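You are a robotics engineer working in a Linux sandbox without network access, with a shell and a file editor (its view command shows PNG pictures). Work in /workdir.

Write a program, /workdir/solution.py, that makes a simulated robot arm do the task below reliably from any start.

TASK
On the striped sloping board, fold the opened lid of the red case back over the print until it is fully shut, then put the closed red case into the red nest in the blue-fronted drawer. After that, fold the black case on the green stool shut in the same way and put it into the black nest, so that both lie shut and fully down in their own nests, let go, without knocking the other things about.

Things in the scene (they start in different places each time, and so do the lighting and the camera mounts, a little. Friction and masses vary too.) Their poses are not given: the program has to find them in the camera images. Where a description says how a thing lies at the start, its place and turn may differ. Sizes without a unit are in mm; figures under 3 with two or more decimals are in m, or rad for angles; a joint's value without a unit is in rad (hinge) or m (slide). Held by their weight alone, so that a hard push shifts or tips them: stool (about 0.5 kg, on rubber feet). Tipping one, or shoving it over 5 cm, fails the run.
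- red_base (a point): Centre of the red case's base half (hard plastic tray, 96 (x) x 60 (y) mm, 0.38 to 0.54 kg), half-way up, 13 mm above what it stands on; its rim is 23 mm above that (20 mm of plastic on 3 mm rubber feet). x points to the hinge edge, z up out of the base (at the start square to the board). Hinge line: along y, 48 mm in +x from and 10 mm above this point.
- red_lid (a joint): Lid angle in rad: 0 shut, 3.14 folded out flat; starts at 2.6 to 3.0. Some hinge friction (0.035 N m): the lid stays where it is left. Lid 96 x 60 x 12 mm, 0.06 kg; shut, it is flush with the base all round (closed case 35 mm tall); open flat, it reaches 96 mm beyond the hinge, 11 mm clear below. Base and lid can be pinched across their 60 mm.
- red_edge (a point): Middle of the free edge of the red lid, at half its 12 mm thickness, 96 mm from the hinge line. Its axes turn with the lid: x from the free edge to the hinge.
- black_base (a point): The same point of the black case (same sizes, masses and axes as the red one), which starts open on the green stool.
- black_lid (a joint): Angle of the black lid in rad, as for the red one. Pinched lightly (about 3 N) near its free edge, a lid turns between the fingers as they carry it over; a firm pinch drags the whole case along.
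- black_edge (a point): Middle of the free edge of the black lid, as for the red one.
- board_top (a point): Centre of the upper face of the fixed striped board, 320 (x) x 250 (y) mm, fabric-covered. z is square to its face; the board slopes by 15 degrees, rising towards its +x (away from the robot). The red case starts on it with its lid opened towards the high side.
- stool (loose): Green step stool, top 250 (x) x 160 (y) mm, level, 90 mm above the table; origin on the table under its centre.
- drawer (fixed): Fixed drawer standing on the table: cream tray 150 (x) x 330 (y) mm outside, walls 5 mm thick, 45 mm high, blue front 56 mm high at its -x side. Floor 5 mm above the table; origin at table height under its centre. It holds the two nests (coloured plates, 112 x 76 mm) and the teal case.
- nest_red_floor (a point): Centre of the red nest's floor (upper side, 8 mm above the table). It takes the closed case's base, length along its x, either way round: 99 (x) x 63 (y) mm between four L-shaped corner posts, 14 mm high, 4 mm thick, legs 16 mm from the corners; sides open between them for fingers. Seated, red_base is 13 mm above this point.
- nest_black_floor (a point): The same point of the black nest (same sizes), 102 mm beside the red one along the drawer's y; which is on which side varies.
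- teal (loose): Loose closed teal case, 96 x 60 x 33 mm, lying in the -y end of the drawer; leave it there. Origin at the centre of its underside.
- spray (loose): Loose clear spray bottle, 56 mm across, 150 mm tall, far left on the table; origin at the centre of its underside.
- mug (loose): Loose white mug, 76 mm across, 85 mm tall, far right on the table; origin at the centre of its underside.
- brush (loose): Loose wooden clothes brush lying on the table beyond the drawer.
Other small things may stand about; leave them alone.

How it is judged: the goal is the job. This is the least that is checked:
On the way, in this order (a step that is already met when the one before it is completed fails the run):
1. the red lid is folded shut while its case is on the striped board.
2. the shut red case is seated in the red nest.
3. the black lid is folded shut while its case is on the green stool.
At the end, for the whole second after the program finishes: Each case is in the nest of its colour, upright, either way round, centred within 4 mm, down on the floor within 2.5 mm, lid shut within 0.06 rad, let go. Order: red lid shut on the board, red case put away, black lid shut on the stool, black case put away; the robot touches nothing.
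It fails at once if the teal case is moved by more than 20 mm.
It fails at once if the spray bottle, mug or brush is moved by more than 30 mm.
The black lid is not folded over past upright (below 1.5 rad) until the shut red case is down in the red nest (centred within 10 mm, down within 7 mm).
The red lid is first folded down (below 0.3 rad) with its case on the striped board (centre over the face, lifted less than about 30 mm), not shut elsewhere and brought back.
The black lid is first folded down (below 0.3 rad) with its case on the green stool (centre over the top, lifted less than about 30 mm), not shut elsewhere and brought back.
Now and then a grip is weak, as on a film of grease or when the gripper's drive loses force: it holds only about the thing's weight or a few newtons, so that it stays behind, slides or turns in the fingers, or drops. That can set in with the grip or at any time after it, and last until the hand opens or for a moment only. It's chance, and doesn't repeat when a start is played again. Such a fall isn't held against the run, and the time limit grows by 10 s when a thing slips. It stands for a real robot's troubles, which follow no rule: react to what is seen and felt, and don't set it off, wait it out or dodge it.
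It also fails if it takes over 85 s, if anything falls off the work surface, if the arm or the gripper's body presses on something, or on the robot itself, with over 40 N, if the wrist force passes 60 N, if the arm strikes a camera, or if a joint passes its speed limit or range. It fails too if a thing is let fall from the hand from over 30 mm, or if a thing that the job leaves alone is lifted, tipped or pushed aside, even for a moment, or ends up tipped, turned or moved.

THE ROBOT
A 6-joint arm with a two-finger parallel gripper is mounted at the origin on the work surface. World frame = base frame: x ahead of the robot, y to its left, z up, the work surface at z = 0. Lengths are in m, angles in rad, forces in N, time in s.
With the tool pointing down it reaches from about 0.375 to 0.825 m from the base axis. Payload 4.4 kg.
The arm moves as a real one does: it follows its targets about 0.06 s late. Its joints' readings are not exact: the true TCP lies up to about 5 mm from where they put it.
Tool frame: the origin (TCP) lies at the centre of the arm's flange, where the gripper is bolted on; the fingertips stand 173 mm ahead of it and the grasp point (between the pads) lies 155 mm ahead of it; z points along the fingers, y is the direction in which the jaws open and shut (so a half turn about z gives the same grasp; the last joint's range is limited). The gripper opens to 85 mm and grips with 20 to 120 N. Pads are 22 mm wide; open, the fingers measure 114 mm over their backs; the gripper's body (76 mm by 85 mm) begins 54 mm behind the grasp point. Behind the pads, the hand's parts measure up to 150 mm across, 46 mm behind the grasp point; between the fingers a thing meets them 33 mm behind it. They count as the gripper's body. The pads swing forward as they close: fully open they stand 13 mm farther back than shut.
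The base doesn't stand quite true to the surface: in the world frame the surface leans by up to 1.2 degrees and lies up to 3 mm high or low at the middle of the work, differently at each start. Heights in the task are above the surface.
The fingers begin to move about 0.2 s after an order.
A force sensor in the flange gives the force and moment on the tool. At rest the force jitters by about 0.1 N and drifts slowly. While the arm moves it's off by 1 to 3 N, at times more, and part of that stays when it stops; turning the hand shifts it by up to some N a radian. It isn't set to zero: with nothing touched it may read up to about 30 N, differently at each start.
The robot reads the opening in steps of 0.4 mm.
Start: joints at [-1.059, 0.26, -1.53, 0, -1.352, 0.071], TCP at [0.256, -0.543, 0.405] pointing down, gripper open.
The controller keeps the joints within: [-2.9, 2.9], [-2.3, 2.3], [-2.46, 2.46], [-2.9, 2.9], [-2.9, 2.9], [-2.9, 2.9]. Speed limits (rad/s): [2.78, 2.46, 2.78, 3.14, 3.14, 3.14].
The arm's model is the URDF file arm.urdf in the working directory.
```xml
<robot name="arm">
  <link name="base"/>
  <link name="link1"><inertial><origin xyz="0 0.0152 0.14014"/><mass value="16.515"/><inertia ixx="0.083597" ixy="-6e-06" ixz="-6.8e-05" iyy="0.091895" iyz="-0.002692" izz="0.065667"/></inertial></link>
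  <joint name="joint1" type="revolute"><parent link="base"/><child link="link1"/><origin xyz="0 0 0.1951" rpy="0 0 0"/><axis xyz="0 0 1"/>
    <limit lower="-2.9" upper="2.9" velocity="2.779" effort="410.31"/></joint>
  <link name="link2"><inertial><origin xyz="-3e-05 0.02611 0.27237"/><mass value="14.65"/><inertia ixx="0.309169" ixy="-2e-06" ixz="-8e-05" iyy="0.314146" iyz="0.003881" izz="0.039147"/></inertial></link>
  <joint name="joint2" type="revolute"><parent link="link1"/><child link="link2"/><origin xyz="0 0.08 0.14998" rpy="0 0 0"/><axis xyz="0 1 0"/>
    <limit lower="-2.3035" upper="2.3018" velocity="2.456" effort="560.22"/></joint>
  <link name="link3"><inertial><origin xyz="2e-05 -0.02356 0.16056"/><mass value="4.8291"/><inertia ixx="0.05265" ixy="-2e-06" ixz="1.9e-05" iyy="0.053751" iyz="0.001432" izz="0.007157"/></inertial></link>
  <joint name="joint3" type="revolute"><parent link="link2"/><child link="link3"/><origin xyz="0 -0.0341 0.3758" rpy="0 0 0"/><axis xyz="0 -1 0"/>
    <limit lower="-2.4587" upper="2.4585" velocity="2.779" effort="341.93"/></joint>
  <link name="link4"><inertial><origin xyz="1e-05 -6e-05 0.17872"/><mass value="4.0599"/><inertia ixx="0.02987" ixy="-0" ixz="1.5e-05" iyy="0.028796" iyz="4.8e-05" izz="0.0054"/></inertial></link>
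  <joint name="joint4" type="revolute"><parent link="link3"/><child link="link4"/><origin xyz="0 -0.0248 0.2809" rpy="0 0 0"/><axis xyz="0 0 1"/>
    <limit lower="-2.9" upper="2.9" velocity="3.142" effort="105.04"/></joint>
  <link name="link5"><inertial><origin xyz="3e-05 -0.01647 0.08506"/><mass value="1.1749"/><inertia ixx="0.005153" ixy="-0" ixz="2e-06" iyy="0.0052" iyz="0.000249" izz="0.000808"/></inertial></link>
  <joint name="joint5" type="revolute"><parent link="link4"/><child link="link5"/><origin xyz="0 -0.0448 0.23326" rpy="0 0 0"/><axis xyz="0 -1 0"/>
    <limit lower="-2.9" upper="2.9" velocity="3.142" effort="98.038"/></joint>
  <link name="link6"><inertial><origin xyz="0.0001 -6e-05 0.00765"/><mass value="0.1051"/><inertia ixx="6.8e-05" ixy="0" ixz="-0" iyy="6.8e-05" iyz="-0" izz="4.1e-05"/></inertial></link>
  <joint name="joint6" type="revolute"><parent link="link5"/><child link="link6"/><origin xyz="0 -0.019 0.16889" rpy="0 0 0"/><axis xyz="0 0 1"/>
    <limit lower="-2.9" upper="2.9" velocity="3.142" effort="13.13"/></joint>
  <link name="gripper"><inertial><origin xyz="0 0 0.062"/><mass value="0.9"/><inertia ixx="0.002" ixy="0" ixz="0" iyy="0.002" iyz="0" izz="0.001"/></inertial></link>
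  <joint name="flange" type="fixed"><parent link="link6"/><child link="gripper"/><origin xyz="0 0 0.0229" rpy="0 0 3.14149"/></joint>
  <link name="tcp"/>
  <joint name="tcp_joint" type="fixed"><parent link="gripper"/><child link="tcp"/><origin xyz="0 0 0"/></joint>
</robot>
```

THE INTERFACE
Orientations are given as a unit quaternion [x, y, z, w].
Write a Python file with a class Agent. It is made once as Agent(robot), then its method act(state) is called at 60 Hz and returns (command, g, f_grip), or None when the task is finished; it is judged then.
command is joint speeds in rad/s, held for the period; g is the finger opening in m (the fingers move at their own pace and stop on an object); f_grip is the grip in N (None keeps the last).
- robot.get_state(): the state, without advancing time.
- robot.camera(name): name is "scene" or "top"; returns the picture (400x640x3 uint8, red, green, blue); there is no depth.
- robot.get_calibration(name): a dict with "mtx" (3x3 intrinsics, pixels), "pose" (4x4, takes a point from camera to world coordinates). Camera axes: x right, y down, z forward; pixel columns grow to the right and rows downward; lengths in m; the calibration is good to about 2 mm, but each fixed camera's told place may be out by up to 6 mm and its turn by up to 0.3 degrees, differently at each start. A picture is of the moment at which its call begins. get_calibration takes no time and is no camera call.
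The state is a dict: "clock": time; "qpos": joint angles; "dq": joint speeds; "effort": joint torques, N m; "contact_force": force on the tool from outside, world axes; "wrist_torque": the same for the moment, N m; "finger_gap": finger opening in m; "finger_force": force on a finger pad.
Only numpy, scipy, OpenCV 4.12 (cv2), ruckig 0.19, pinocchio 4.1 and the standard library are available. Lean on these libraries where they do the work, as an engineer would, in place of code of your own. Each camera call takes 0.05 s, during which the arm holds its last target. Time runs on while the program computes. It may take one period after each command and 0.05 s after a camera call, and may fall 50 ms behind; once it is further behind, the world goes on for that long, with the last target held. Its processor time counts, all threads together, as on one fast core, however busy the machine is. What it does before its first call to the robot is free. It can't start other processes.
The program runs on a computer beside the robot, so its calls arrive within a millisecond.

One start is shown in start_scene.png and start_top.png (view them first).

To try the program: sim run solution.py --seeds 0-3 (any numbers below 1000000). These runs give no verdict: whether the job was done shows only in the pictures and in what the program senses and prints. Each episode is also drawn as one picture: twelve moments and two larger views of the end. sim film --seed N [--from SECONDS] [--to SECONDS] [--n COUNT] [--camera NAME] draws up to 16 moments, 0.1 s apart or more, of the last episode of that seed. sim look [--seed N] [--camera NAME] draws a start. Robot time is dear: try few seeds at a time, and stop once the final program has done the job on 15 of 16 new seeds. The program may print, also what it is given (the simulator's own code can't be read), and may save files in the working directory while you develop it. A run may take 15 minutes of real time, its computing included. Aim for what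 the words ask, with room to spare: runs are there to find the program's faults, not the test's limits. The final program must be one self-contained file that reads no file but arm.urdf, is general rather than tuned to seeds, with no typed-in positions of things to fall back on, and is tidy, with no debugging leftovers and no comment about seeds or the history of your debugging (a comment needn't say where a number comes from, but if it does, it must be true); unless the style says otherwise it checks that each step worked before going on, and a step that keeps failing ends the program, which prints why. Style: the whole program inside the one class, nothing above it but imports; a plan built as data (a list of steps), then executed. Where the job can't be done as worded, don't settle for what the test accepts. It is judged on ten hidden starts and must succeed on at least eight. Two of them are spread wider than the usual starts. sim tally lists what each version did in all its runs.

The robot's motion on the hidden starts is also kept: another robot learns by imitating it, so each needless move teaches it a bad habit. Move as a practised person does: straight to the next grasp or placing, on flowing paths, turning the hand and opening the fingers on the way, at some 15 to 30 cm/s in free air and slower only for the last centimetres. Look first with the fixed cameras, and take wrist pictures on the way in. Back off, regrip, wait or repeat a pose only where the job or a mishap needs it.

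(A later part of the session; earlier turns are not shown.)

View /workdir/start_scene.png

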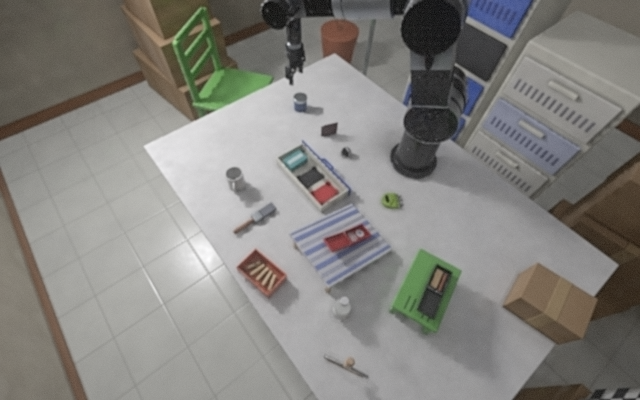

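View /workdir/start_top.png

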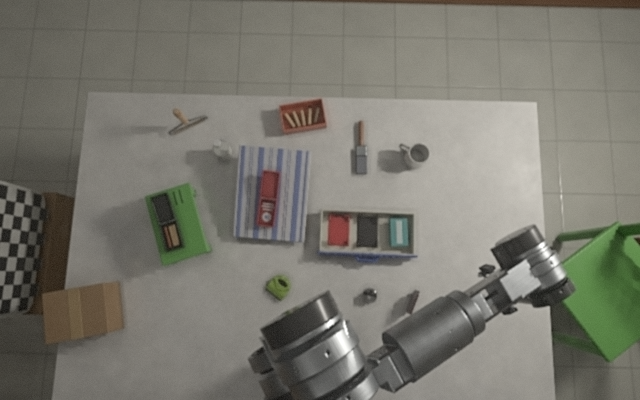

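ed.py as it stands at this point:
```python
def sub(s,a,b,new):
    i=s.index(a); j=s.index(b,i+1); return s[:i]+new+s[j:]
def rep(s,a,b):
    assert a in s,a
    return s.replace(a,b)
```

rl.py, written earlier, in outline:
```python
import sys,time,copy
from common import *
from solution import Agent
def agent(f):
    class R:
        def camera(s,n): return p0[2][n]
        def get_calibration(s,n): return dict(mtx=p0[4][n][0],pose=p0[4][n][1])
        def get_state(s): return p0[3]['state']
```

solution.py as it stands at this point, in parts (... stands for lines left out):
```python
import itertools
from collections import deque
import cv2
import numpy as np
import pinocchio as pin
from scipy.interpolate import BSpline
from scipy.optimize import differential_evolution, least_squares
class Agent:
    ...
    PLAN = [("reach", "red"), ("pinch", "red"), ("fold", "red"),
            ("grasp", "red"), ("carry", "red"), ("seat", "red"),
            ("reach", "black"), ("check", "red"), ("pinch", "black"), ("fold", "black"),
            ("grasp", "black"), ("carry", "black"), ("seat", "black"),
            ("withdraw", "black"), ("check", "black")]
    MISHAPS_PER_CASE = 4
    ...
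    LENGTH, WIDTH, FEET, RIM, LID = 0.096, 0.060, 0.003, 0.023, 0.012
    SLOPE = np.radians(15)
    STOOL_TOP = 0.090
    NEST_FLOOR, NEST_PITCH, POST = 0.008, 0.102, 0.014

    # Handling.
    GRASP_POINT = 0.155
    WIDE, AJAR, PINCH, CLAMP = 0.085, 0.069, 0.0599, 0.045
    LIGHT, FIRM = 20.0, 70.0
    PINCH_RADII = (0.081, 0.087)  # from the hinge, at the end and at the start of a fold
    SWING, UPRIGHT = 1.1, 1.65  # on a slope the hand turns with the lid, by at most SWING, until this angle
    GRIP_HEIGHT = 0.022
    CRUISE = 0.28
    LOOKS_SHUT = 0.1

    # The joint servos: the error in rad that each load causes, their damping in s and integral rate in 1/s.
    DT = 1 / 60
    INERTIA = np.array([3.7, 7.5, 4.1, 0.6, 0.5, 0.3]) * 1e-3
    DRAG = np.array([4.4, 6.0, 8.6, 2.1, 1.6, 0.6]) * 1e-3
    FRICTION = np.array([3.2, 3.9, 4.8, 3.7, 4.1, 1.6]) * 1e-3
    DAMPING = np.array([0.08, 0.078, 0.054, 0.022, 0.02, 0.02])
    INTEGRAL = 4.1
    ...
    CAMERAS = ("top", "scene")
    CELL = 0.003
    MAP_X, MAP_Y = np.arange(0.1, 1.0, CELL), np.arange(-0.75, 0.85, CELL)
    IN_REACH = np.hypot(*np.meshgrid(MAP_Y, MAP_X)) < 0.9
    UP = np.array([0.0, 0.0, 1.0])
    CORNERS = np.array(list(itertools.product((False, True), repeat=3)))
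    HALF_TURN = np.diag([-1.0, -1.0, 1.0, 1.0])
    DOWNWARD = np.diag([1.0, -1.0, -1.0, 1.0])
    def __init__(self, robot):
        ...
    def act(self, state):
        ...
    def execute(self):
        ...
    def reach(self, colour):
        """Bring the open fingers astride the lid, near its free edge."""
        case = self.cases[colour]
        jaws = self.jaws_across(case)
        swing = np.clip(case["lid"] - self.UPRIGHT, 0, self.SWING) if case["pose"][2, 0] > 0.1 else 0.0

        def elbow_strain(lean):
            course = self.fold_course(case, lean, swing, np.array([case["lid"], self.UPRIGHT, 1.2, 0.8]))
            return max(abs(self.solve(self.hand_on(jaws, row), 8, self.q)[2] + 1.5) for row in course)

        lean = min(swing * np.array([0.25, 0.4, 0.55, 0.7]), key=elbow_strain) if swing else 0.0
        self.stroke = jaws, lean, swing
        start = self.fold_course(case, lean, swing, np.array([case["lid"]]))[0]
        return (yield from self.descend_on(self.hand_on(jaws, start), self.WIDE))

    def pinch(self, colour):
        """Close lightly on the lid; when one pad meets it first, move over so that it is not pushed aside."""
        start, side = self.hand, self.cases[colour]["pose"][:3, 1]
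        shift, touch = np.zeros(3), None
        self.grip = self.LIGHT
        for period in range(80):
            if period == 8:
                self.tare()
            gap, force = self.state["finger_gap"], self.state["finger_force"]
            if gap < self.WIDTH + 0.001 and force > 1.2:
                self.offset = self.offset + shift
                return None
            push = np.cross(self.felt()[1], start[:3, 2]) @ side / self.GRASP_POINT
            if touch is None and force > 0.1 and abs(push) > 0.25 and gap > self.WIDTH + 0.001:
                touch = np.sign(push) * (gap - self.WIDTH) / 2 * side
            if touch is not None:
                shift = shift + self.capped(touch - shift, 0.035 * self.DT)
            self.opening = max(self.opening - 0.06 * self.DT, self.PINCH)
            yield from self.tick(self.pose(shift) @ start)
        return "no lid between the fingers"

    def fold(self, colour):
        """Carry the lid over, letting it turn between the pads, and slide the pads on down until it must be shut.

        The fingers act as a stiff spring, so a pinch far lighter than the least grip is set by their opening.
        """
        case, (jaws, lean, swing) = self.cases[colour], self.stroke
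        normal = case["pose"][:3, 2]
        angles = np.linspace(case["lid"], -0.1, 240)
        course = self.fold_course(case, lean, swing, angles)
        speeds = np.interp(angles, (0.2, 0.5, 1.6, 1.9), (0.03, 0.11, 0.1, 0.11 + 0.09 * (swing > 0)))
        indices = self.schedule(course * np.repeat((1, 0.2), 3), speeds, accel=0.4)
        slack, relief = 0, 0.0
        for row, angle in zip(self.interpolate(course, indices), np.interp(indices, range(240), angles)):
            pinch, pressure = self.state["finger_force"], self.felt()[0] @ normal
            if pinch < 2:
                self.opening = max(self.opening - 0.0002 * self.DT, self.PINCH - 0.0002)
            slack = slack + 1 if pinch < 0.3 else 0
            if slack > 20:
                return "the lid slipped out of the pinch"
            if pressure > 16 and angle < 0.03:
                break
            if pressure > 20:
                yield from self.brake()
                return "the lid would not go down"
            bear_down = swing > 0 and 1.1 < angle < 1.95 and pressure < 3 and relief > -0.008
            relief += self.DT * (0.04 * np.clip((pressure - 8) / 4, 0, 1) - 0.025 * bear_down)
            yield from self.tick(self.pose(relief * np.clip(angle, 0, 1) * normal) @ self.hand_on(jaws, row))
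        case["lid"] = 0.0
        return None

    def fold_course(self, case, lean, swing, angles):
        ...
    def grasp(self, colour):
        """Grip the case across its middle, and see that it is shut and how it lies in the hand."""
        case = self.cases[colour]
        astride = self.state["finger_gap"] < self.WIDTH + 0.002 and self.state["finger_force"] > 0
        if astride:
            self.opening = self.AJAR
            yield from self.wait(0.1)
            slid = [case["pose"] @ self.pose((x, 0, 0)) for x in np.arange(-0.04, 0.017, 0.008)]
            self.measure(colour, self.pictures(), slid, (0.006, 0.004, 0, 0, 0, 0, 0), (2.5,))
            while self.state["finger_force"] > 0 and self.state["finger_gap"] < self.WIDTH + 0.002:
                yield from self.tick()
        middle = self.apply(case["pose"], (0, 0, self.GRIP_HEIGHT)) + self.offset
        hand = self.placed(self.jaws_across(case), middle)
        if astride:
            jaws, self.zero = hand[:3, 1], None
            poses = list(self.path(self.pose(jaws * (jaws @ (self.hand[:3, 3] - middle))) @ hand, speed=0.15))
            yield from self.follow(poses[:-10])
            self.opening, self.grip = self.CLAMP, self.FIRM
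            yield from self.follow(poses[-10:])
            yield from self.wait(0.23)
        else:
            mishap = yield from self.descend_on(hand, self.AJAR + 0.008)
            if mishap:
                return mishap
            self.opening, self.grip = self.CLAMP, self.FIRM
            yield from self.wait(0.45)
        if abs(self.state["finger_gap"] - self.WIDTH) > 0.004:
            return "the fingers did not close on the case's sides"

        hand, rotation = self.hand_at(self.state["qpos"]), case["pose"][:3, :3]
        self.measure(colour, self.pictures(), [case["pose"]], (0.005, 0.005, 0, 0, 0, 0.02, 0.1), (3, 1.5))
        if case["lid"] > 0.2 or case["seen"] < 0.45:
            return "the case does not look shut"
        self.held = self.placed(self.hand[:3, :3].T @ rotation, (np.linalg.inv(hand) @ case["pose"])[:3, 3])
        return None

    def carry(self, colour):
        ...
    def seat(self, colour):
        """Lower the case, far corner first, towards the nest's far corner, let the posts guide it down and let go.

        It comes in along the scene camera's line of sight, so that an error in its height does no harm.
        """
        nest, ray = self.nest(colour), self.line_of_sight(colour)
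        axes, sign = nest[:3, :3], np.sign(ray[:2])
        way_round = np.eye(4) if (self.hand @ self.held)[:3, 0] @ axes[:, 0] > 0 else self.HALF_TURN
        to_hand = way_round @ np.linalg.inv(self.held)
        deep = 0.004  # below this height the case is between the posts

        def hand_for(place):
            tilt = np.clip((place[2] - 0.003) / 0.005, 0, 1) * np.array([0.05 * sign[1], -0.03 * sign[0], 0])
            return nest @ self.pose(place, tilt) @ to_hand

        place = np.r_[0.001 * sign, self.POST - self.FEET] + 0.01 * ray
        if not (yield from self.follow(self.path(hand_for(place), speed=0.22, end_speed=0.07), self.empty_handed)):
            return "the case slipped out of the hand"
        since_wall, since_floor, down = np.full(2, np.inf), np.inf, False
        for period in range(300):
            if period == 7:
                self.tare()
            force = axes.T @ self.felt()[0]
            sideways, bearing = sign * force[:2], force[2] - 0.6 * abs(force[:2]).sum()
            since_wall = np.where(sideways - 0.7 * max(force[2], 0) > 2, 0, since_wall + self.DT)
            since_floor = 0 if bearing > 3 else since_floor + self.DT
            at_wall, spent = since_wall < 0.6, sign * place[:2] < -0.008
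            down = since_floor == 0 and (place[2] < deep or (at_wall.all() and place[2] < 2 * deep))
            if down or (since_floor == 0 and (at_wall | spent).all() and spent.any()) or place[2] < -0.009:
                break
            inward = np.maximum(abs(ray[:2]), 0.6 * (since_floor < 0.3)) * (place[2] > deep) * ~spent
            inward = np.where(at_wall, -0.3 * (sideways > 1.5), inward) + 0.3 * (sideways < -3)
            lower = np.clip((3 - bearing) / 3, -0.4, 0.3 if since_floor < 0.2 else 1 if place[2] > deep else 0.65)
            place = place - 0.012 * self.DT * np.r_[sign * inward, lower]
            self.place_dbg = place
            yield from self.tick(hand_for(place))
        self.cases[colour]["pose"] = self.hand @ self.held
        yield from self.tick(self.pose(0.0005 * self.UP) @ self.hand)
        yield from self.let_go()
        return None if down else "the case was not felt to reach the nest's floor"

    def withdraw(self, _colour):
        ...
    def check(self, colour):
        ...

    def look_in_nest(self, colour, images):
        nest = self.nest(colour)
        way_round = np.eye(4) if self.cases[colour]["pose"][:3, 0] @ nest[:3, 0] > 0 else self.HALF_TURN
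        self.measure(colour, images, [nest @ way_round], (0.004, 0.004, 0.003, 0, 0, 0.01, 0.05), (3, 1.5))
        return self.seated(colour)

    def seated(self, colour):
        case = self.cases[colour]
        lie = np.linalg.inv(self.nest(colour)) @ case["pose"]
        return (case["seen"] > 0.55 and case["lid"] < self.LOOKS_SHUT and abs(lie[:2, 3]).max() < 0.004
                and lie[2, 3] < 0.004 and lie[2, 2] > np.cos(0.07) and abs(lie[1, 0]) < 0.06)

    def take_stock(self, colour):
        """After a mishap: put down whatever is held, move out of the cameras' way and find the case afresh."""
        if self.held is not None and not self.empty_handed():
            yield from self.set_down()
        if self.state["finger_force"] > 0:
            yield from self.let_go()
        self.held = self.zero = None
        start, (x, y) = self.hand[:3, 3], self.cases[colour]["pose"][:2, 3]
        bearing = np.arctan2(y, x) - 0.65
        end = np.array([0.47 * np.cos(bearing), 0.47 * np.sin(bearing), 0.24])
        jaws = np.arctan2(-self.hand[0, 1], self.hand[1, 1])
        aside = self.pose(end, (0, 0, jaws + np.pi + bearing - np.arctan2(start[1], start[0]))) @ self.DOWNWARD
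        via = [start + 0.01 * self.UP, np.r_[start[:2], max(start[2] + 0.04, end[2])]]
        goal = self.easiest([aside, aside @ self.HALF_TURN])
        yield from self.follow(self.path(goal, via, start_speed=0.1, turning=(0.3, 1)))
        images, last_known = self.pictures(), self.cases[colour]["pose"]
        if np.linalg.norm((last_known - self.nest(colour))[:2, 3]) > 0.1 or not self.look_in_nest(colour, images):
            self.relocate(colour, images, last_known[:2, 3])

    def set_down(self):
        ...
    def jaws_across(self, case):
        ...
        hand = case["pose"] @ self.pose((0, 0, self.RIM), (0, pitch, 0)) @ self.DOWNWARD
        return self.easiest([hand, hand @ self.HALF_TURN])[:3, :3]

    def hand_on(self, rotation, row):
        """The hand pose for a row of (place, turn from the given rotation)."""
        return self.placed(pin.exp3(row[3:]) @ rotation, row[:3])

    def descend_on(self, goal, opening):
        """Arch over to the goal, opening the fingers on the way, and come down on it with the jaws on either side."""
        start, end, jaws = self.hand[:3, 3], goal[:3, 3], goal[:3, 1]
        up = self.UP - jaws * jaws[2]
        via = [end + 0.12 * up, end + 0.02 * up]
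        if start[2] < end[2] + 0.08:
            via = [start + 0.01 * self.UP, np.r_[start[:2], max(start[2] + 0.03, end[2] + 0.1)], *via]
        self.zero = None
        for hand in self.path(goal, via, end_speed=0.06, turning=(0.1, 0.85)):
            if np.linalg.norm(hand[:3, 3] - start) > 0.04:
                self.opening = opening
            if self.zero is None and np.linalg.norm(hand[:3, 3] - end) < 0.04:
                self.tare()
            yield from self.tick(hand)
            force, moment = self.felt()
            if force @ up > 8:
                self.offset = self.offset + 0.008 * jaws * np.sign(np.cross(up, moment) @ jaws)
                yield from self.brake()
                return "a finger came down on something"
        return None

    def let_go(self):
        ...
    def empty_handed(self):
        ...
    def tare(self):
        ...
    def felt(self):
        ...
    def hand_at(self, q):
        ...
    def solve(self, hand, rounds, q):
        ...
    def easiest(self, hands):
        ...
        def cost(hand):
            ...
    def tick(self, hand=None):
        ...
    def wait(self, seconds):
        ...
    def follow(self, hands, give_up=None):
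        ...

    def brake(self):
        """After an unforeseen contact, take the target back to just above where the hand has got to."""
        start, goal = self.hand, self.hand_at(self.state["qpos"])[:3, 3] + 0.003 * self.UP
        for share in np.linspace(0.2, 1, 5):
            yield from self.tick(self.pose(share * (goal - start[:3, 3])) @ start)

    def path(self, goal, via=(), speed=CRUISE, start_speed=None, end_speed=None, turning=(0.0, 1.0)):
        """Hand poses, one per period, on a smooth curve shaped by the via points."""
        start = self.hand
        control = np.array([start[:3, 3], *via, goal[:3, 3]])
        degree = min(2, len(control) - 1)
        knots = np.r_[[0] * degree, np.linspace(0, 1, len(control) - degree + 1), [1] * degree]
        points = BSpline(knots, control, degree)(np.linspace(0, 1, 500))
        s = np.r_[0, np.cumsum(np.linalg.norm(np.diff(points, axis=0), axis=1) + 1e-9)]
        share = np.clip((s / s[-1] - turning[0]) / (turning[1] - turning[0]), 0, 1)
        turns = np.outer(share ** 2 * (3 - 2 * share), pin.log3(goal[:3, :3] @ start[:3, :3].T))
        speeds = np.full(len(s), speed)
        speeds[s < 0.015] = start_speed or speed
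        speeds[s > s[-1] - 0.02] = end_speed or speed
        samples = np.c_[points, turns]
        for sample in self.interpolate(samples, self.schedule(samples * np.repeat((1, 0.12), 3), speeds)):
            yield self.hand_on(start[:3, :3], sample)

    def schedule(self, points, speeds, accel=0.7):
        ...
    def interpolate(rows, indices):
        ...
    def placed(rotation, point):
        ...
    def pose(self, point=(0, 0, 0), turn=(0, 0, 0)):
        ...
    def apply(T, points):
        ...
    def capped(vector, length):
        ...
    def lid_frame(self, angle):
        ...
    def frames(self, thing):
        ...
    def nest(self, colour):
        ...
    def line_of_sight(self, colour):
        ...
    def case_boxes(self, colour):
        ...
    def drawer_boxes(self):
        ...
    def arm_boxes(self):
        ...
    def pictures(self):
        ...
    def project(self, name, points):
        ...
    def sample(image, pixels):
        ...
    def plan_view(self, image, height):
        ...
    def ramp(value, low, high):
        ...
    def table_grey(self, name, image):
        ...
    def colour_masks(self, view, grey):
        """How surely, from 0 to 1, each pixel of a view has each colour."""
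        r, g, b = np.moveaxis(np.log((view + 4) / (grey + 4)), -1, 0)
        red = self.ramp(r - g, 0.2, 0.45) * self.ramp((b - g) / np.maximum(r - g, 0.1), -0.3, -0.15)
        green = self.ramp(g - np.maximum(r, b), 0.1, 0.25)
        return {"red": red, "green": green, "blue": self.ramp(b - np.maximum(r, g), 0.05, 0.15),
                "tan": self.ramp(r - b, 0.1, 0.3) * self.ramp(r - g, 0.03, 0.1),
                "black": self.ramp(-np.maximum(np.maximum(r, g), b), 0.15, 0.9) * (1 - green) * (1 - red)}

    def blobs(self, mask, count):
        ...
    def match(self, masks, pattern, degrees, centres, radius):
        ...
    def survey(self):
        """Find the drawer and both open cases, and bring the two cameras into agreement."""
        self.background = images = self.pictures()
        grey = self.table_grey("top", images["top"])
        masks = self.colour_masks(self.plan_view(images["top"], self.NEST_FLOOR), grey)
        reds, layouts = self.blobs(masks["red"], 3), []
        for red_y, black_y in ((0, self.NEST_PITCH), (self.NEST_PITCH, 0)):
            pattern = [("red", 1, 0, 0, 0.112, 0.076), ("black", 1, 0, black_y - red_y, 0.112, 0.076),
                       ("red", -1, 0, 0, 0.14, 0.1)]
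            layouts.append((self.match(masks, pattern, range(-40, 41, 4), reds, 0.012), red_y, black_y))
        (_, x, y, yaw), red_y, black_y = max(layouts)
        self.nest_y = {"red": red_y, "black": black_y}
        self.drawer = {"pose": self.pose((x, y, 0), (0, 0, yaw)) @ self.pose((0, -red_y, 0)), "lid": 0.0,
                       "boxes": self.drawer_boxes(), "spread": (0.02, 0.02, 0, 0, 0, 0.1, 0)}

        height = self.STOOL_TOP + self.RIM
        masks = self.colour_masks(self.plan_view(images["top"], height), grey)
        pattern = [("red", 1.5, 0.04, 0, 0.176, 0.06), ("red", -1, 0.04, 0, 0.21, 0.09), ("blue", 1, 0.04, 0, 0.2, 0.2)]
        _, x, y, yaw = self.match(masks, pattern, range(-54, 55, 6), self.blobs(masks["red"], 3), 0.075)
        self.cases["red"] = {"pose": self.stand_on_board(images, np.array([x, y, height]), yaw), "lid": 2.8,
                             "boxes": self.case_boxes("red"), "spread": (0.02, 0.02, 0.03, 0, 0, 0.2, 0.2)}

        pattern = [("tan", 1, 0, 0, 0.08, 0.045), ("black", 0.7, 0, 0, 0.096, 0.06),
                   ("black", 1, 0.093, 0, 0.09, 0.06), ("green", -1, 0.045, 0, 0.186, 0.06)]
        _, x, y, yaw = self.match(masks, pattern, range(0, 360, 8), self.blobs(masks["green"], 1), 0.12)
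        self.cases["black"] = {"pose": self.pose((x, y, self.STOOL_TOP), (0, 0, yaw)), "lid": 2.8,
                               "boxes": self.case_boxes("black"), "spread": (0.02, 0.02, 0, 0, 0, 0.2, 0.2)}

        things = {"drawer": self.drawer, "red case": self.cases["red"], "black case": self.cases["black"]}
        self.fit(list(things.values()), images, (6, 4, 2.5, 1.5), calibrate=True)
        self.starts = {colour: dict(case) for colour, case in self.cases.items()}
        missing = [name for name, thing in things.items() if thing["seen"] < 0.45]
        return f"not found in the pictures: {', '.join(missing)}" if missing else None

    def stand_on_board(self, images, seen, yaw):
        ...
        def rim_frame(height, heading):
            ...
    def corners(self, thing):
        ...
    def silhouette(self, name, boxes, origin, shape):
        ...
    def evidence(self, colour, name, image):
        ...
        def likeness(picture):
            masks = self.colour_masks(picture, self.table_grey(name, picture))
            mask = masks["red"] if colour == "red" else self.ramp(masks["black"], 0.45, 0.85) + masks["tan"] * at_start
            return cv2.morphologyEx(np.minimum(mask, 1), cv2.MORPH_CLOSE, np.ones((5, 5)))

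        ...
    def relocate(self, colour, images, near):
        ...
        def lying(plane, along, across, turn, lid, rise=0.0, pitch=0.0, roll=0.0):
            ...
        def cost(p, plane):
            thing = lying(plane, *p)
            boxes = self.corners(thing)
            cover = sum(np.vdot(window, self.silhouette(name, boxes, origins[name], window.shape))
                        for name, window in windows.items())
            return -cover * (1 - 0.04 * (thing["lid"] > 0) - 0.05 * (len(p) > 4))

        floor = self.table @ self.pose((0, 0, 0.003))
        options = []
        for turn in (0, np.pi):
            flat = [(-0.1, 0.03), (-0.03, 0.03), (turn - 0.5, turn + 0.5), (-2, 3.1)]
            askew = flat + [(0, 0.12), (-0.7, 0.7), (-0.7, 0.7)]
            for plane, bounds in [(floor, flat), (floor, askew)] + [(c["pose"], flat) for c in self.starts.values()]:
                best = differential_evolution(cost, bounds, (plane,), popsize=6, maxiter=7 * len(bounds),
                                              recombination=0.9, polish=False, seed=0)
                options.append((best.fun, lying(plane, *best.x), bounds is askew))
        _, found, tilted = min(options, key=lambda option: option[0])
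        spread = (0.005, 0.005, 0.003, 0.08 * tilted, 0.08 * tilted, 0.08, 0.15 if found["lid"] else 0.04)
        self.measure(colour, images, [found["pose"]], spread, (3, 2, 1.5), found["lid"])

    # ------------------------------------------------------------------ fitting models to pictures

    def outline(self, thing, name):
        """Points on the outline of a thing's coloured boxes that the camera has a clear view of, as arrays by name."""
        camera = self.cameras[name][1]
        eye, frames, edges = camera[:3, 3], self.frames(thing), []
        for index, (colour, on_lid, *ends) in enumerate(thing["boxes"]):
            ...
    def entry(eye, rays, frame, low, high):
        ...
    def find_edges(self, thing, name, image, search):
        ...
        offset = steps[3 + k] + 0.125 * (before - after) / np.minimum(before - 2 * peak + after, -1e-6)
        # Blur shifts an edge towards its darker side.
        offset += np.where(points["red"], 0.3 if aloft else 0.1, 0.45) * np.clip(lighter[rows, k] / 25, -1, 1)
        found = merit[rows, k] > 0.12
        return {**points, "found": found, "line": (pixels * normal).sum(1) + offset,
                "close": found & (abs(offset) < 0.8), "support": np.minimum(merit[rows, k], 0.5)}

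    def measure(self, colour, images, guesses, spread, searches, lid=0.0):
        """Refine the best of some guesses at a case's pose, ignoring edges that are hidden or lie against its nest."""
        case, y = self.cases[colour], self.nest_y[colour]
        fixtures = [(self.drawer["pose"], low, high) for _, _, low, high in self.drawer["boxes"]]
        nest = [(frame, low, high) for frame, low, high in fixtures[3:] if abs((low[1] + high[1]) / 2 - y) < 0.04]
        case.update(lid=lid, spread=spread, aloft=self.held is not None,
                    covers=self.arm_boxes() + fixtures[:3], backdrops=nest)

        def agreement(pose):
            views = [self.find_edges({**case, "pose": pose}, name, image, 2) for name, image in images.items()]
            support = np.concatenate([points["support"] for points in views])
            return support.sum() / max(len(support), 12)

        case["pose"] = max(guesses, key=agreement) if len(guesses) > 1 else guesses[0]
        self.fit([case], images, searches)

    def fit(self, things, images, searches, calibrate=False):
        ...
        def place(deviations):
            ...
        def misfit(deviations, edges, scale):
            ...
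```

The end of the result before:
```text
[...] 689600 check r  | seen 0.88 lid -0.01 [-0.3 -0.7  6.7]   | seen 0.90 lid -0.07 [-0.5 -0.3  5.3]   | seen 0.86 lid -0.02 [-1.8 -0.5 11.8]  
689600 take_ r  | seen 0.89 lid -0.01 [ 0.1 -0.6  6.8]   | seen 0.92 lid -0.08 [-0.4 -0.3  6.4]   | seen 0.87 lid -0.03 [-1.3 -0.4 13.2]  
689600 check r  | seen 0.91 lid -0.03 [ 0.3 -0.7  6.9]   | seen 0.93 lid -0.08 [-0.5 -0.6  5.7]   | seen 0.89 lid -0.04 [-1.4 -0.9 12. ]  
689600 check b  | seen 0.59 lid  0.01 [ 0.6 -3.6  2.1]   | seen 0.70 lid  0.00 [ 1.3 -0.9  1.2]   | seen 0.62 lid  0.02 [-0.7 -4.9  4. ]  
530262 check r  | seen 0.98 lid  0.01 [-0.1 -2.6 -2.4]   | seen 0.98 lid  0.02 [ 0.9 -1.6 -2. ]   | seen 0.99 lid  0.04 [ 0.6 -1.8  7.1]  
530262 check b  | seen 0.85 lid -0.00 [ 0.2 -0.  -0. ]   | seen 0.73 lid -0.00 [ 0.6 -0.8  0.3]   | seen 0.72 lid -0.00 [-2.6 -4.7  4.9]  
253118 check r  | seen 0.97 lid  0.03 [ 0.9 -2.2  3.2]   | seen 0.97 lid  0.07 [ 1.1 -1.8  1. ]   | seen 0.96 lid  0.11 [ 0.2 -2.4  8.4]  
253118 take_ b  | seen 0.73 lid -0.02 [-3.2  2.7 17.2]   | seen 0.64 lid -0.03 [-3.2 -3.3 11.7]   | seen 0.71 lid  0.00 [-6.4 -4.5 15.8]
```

```bash
cd /workdir && cat > p2.py <<'E'
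from ed import *
s=open('solution.py').read()
# reach
s=sub(s,'''        swing = np.clip(case["lid"] - self.UPRIGHT''','''        self.stroke = jaws''','''        lean, swing = self.choose_swing(case, jaws)
''')
s=rep(s,'''self.hand_on(jaws, start), self.WIDE))
''','''self.hand_on(jaws, start), case))

    def choose_swing(self, case, jaws):
        """(lean, swing) for a fold: on a slope, the widest swing that keeps elbow and wrist clear of their limits."""
        upright = self.solve(self.placed(jaws, case["pose"][:3, 3] + 0.05 * self.UP), 30, self.q)

        def strain(lean, swing):
            course = self.fold_course(case, lean, swing, np.array([case["lid"], self.UPRIGHT - 0.1, 1.25]))
            q = np.array([self.solve(self.hand_on(jaws, row), 7, upright) for row in course])
            return max(abs(q[:, 2] + 1.45).max(), 1.3 - abs(q[:, 4]).min())

        widest = min(case["lid"] - self.UPRIGHT, self.SWING) if case["pose"][2, 0] > 0.1 else 0.0
        for swing in np.arange(widest, 0, -0.1):
            least, lean = min((strain(lean, swing), lean) for lean in swing * np.linspace(0.2, 0.8, 13))
            if least < 0.9:
                return lean, swing
        return 0.0, 0.0
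''')
s=rep(s,'"no lid between the fingers"','"nothing between the fingers"')
s=rep(s,'Close lightly on the lid; when one pad meets it first,','Close lightly on the case; when one pad meets it first,')
# fold
s=sub(s,'''            if pressure > 16 and angle''','''                yield from self.brake()''','''            blocking = pressure - min(2 * self.PAD_FRICTION * pinch, 20)
            if blocking > 10 and angle < 0.03:
                break
            if blocking > 15:
''')
s=rep(s,'''    LIGHT, FIRM = 20.0, 70.0
''','''    LIGHT, FIRM = 20.0, 70.0
    PAD_FRICTION = 0.85
''')
# grasp
s=rep(s,'''            mishap = yield from self.descend_on(hand, self.AJAR + 0.008)
''','''            mishap = (yield from self.descend_on(hand, case)) or (yield from self.pinch(colour))
''')
s=rep(s,'''            self.opening, self.grip = self.CLAMP, self.FIRM
            yield from self.wait(0.45)
''','''            self.opening, self.grip = self.CLAMP, self.FIRM
            yield from self.wait(0.35)
''')
s=sub(s,'    def descend_on','''            if np.linalg.norm(hand[:3, 3] - start)''','''    def descend_on(self, goal, case):
        """Arch over to the goal, opening the fingers on the way, and come down with the jaws either side of the case."""
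        start, end, jaws = self.hand[:3, 3], goal[:3, 3], goal[:3, 1]
        up = self.UP - jaws * jaws[2]
        via = [end + 0.12 * up, end + 0.02 * up]
        if start[2] < end[2] + 0.08:
            via = [start + 0.01 * self.UP, np.r_[start[:2], max(start[2] + 0.03, end[2] + 0.1)], *via]
        in_drawer = (abs(self.apply(np.linalg.inv(self.drawer["pose"]), end)[:2]) < (0.075, 0.165)).all()
        opening = self.AJAR + 0.008 if in_drawer else self.WIDE
        ending = (0.05, 0.022) if case["astray"] else (0.02, 0.06)
        self.zero = None
        for hand in self.path(goal, via, ending=ending, turning=(0.1, 0.85)):
''')
s=rep(s,'np.linalg.norm(hand[:3, 3] - end) < 0.04:','np.linalg.norm(hand[:3, 3] - end) < 0.04:')
s=rep(s,'speed=0.22, end_speed=0.07)','speed=0.22, ending=(0.02, 0.07))')
s=rep(s,'''start_speed=None, end_speed=None, turning=(0.0, 1.0)):
        """Hand poses, one per period, on a smooth curve shaped by the via points."""''','''start_speed=None, ending=(0.0, 0.0), turning=(0.0, 1.0)):
        """Hand poses, one per period, on a smooth curve shaped by the via points.

        The ending is the (length, speed) of a slow last stretch; the hand turns between two shares of the way.
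        """''')
s=rep(s,'speeds[s > s[-1] - 0.02] = end_speed or speed','speeds[s > s[-1] - ending[0]] = ending[1]')
# seat / check
s=rep(s,'''            self.place_dbg = place
''','''            self.place_dbg = place
''')
s=rep(s,'''        self.cases[colour]["pose"] = self.hand @ self.held
        yield from self.tick(self.pose(0.0005''','''        self.cases[colour].update(pose=self.hand @ self.held, felt_down=down)
        yield from self.tick(self.pose(0.0005''')
s=rep(s,'''(0.004, 0.004, 0.003, 0, 0, 0.01, 0.05), (3, 1.5))''','''(0.004, 0.004, 0.004, 0, 0, 0.01, 0.05), (3, 2, 1.5),
                     creases=True)''')
s=sub(s,'    def seated(','    def take_stock','''    def seated(self, colour):
        """Whether the case was last seen in its nest. If it was felt to go down, only a clear misfit says no."""
        case = self.cases[colour]
        lie, limit = np.linalg.inv(self.nest(colour)) @ case["pose"], 0.008 if case["felt_down"] else 0.004
        return (case["seen"] > 0.45 and case["lid"] < self.LOOKS_SHUT and max(*abs(lie[:2, 3]), lie[2, 3]) < limit
                and lie[2, 2] > np.cos(0.07) and abs(lie[1, 0]) < 0.06)

''')
s=rep(s,'LOOKS_SHUT = 0.1','LOOKS_SHUT = 0.14')
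s=rep(s,'''        self.starts = {colour: dict(case) for colour, case in self.cases.items()}
''','''        for colour, case in self.cases.items():
            case.update(astray=False, felt_down=False)
            self.starts[colour] = dict(case)
''')
s=rep(s,'searches, lid=0.0):','searches, lid=0.0, creases=False):')
s=rep(s,'case.update(lid=lid, spread=spread, aloft=self.held is not None,','case.update(lid=lid, spread=spread, creases=creases, aloft=self.held is not None,')
# evidence
s=rep(s,'''            mask = masks["red"] if colour == "red" else self.ramp(masks["black"], 0.45, 0.85) + masks["tan"] * at_start
''','''            black = self.ramp(masks["black"], 0.45, 0.85) * (1 - masks["warm"]) + masks["tan"] * at_start
            mask = masks["red"] if colour == "red" else black
''')
s=rep(s,'''                "tan": self''','''                "warm": self.ramp(r - b, 0.04, 0.1) * self.ramp(g, -1.5, -1.1),
                "tan": self''')
s=sub(s,'''                options.append((best.fun''','''    # ------------------------------------------------------------------ fitting''','''                found, tilt = lying(plane, *best.x), 0.08 * (bounds is askew)
                spread = (0.005, 0.005, 0.003, tilt, tilt, 0.08, 0.15 if found["lid"] else 0.04)
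                self.measure(colour, images, [found["pose"]], spread, (3, 2, 1.5), found["lid"], creases=True)
                options.append((best.fun, dict(case), bounds is askew))
        self.opts = options
        case.update(min(options, key=lambda option: option[0] * option[1]["seen"])[1], astray=True, felt_down=False)

''')
open('solution.py','w').write(s)
E
python p2.py
cat > rl2.py <<'E'
from rl import *
T=[]
for spec in sys.argv[1:]:
    f,tag,col=spec.split(':'); a,o=agent(f)
    for p in [p for p in o['pic'] if p[0]==tag]:
        a.state=p[3]['state']
        prev=[r for r in o['log'] if r[0]<p[3]['t'] and r[1]!=tag]
        if tag.startswith('check'): a.cases[col]['pose']=a.nest(col)
        elif prev: a.cases[col]['pose']=a.pose(prev[-1][2][:3,3])
        t=time.process_time(); a.relocate(col,{k:v.astype(np.float32) for k,v in p[2].items()},a.cases[col]['pose'][:2,3]); t=time.process_time()-t
        c=a.cases[col]; print(spec,f"{t:.1f}s start",a.starts[col]['pose'][:3,3]*1e3,round(a.starts[col]['lid'],2))
        for fun,k,ask in sorted(a.opts,key=lambda o:o[0])[:5]:
            print('   ','*' if k['pose'] is c['pose'] else ' ',f"{fun:.0f} {ask:d} seen {k['seen']:.2f} lid {k['lid']:.2f}",k['pose'][:3,3]*1e3,'tilt',np.degrees(k['pose'][:2,2]),'nest',(np.linalg.inv(a.nest(col))@k['pose'])[:3,3]*1e3)
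        T.append(tile(a,c,p[2]))
while len(T)>6 and len(T)%6: T.append(T[0]*0)
save('t.png',np.vstack([np.hstack(T[i:i+6]) for i in range(0,len(T),6)]))
E
python rl2.py 253118:take_stockb:black 530262:take_stockr:red 581051:take_stockb:black 689600:take_stockr:red 377776::black 377776::red 175129::black  175129::red
```

View /workdir/t.png

```text
253118:take_stockb:black 1.1s start [478.5 343.4  89.1] 2.86
      -437 1 seen 0.60 lid 0.05 [479.2 351.5 101.9] tilt [-13.8 -19.9] nest [-125.2  558.2   94.8]
      -427 1 seen 0.55 lid -0.01 [472.1 346.1  96.9] tilt [14.1  1. ] nest [-131.7  552.2   89.8]
      -424 0 seen 0.63 lid -0.00 [477.9 346.1  96.9] tilt [-0.1 -0.1] nest [-125.9  552.7   89.9]
    * -424 0 seen 0.64 lid 0.04 [477.1 345.8  94.2] tilt [-0.1 -0.1] nest [-126.8  552.4   87.1]
      -397 0 seen 0.45 lid 2.02 [430.6 337.2   3.8] tilt [-0.1 -0.1] nest [-172.3  539.1   -3.2]
253118:take_stockb:black 1.4s start [478.5 343.4  89.1] 2.86
    * -69 1 seen 0.54 lid 0.02 [ 515.7 -193.6   18.3] tilt [ 12.3 -36.1] nest [-34.9  19.4  11.7]
      -68 1 seen 0.46 lid 0.06 [ 515.9 -193.8    9.2] tilt [  6.1 -35.1] nest [-34.6  19.2   2.6]
      -57 0 seen 0.48 lid 0.01 [ 519.5 -224.1    3.9] tilt [-0.1 -0.1] nest [-28.  -10.5  -2.7]
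      -56 0 seen 0.48 lid -0.00 [ 519.5 -224.     4.2] tilt [-0.1 -0.1] nest [-28.1 -10.5  -2.4]
      -14 0 seen 0.31 lid -0.00 [ 545.  -205.5   70.7] tilt [-14.9   0.5] nest [-4.4 10.5 64.1]
530262:take_stockr:red 1.3s start [572.   23.   64.1] 2.83
    * -546 0 seen 0.95 lid 2.69 [565.3  23.7  63.5] tilt [-14.9  -0.8] nest [143.  239.   56.4]
      -526 1 seen 0.85 lid 2.79 [652.3  32.3 114.8] tilt [-35.9 -12.8] nest [230.2 245.4 107.5]
      -519 1 seen 0.95 lid 2.66 [565.4  23.6  62.1] tilt [-13.8  -2. ] nest [143.  238.9  55. ]
      -498 0 seen 0.73 lid 3.19 [655.5  30.3  89. ] tilt [-14.9  -0.8] nest [233.4 243.7  81.7]
      -497 0 seen 0.77 lid 2.42 [559.1  24.3  77.6] tilt [-0.2  0.5] nest [136.9 239.6  70.5]
581051:take_stockb:black 1.8s start [379.4 437.5  87.8] 2.71
    * -64 1 seen 0.30 lid 0.02 [ 509.5 -165.8   13.4] tilt [ 21.6 -29.9] nest [-5.7 14.6  5.6]
      -62 1 seen 0.27 lid -0.00 [ 510.  -168.6   14.3] tilt [ 21.5 -27.2] nest [-5.3 11.8  6.5]
      -50 0 seen 0.27 lid -0.06 [ 524.5 -188.9   -0.3] tilt [-0.1  0.2] nest [ 8.5 -8.9 -8.2]
      -50 0 seen 0.23 lid 0.01 [ 524.6 -186.8   -0.7] tilt [-0.1  0.2] nest [ 8.7 -6.8 -8.6]
      -23 0 seen 0.62 lid -0.02 [ 531.2 -164.9   70.5] tilt [-14.8   2. ] nest [16.2 14.6 62.7]
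581051:take_stockb:black 1.3s start [379.4 437.5  87.8] 2.71
    * -61 1 seen 0.29 lid -0.01 [ 511.8 -168.1   16.7] tilt [ 20.1 -27.4] nest [-3.4 12.3  8.9]
      -61 1 seen 0.26 lid 0.03 [ 511.1 -166.3   17.8] tilt [ 20.9 -28. ] nest [-4.  14.1 10. ]
      -48 0 seen 0.24 lid -0.05 [ 522.  -185.2   -0.8] tilt [-0.1  0.2] nest [ 6.2 -5.1 -8.7]
      -46 0 seen 0.23 lid 0.03 [ 517.6 -185.6    2. ] tilt [-0.1  0.2] nest [ 1.7 -5.3 -5.9]
      -20 0 seen 0.54 lid -0.02 [ 530.9 -165.    70.6] tilt [-14.8   2. ] nest [15.9 14.6 62.8]
689600:take_stockr:red 1.7s start [533.6  22.2  57.9] 2.78
      43 1 seen 0.06 lid -0.01 [-76.5 -48.8  11.2] tilt [-39.   -6.9] nest [-703.2  200.3    2.6]
    * 49 1 seen 0.00 lid 0.00 [ -2.1 -24.4  19.5] tilt [-38.9   5.3] nest [-632.6  234.2   10.9]
      65 0 seen 0.01 lid 2.45 [-108.5  -43.1 -110.7] tilt [-14.6   0.6] nest [-735.2  200.8 -119.4]
      80 0 seen 0.04 lid -0.05 [-43.7  -9.3 -94.3] tilt [-14.6   0.6] nest [-675.3  242.9 -103.1]
      89 0 seen 0.10 lid 2.26 [-96.9 -24.7   3.8] tilt [ 0.2 -0.5] nest [-726.5  221.4   -5. ]
689600:take_stockr:red 1.6s start [533.6  22.2  57.9] 2.78
      32 1 seen 0.09 lid 2.96 [-85.9 -28.8  16.7] tilt [-36.   -9.3] nest [-715.2  218.9    7.9]
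      48 1 seen 0.11 lid 0.02 [ -8.3 -14.9  25.9] tilt [-40.2   2.2] nest [-640.   242.9   17.2]
      65 0 seen 0.14 lid 2.40 [-106.6  -47.9 -110.4] tilt [-14.6   0.6] nest [-732.6  196.3 -119.1]
      82 0 seen 0.11 lid -0.08 [-23.4 -18.3 -89. ] tilt [-14.6   0.6] nest [-654.1  236.6  -97.6]
      89 0 seen 0.01 lid 2.28 [-97.8 -22.8   3.9] tilt [ 0.2 -0.5] nest [-727.7  223.2   -5. ]
377776::black 1.3s start [406.3 435.   85.6] 2.9
    * -673 1 seen 0.73 lid 3.08 [503.8 433.3 109.3] tilt [-15.7  26.4] nest [ 12.6 502.7 105.1]
      -613 0 seen 0.76 lid 3.05 [414.6 436.6  61.2] tilt [-15.2  -0. ] nest [-77.  502.9  57.6]
      -604 0 seen 0.78 lid 2.89 [406.4 435.3  85.2] tilt [-0.4  0.3] nest [-85.  501.2  81.6]
      -589 1 seen 0.76 lid 2.73 [406.7 440.1  74.8] tilt [  2.  -10.1] nest [-85.  506.1  71.2]
      -578 0 seen 0.80 lid 2.65 [507.3 442.7  82.7] tilt [-15.2  -0. ] nest [ 15.6 512.3  78.4]
377776::red 1.5s start [435.  141.6  56.4] 2.87
      -590 1 seen 0.86 lid 2.92 [523.2 128.2  97.5] tilt [-28.   16.2] nest [ 43.1 300.6  91.7]
    * -580 1 seen 0.92 lid 2.66 [434.1 141.8  53.6] tilt [-8.6 -1.5] nest [-46.8 311.   48.5]
      -577 0 seen 0.79 lid 3.23 [523.1 132.1  85.1] tilt [-15.2  -0. ] nest [ 42.8 304.5  79.4]
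      -494 0 seen 0.70 lid 3.53 [519.1 133.1  80.8] tilt [-0.4  0.3] nest [ 38.7 305.3  75.1]
      -475 0 seen 0.65 lid -0.13 [520.5 132.5  80. ] tilt [-15.2  -0. ] nest [ 40.1 304.8  74.3]
175129::black 1.2s start [379.4 437.5  87.8] 2.71
    * -569 1 seen 0.86 lid 2.31 [378.3 438.9  83.2] tilt [15.7 -3.3] nest [-116.5  623.2   77.4]
      -561 0 seen 0.84 lid 2.70 [379.6 437.4  87.2] tilt [-0.1  0.2] nest [-115.1  621.6   81.5]
      -541 1 seen 0.86 lid 2.45 [477.2 463.8 110.9] tilt [-29.4 -14.3] nest [-16.7 644.7 105. ]
      -519 0 seen 0.61 lid 2.58 [387.9 455.7  19.4] tilt [-14.8   2. ] nest [-106.4  639.8   13.6]
      -496 0 seen 0.49 lid 2.18 [384.  458.4   5.9] tilt [-0.1  0.2] nest [-110.3  642.7    0.1]
175129::red 1.5s start [547.9 152.   62.8] 2.72
    * -476 0 seen 0.96 lid 2.71 [548.  152.   62.5] tilt [-14.8   2. ] nest [ 43.6 432.8  55.6]
      -469 1 seen 0.95 lid 2.76 [548.5 153.8  62.2] tilt [-18.   -4.5] nest [ 44.1 434.6  55.3]
      -464 1 seen 0.84 lid 2.78 [633.1 131.2 114.6] tilt [-39.2  -2.9] nest [128.  409.1 107.4]
      -406 0 seen 0.80 lid 2.42 [542.2 152.2  75.7] tilt [-0.1  0.2] nest [ 37.8 433.2  68.8]
      -363 0 seen 0.49 lid 0.00 [630.5 130.9  86.8] tilt [-14.8   2. ] nest [125.3 408.9  79.6]
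```

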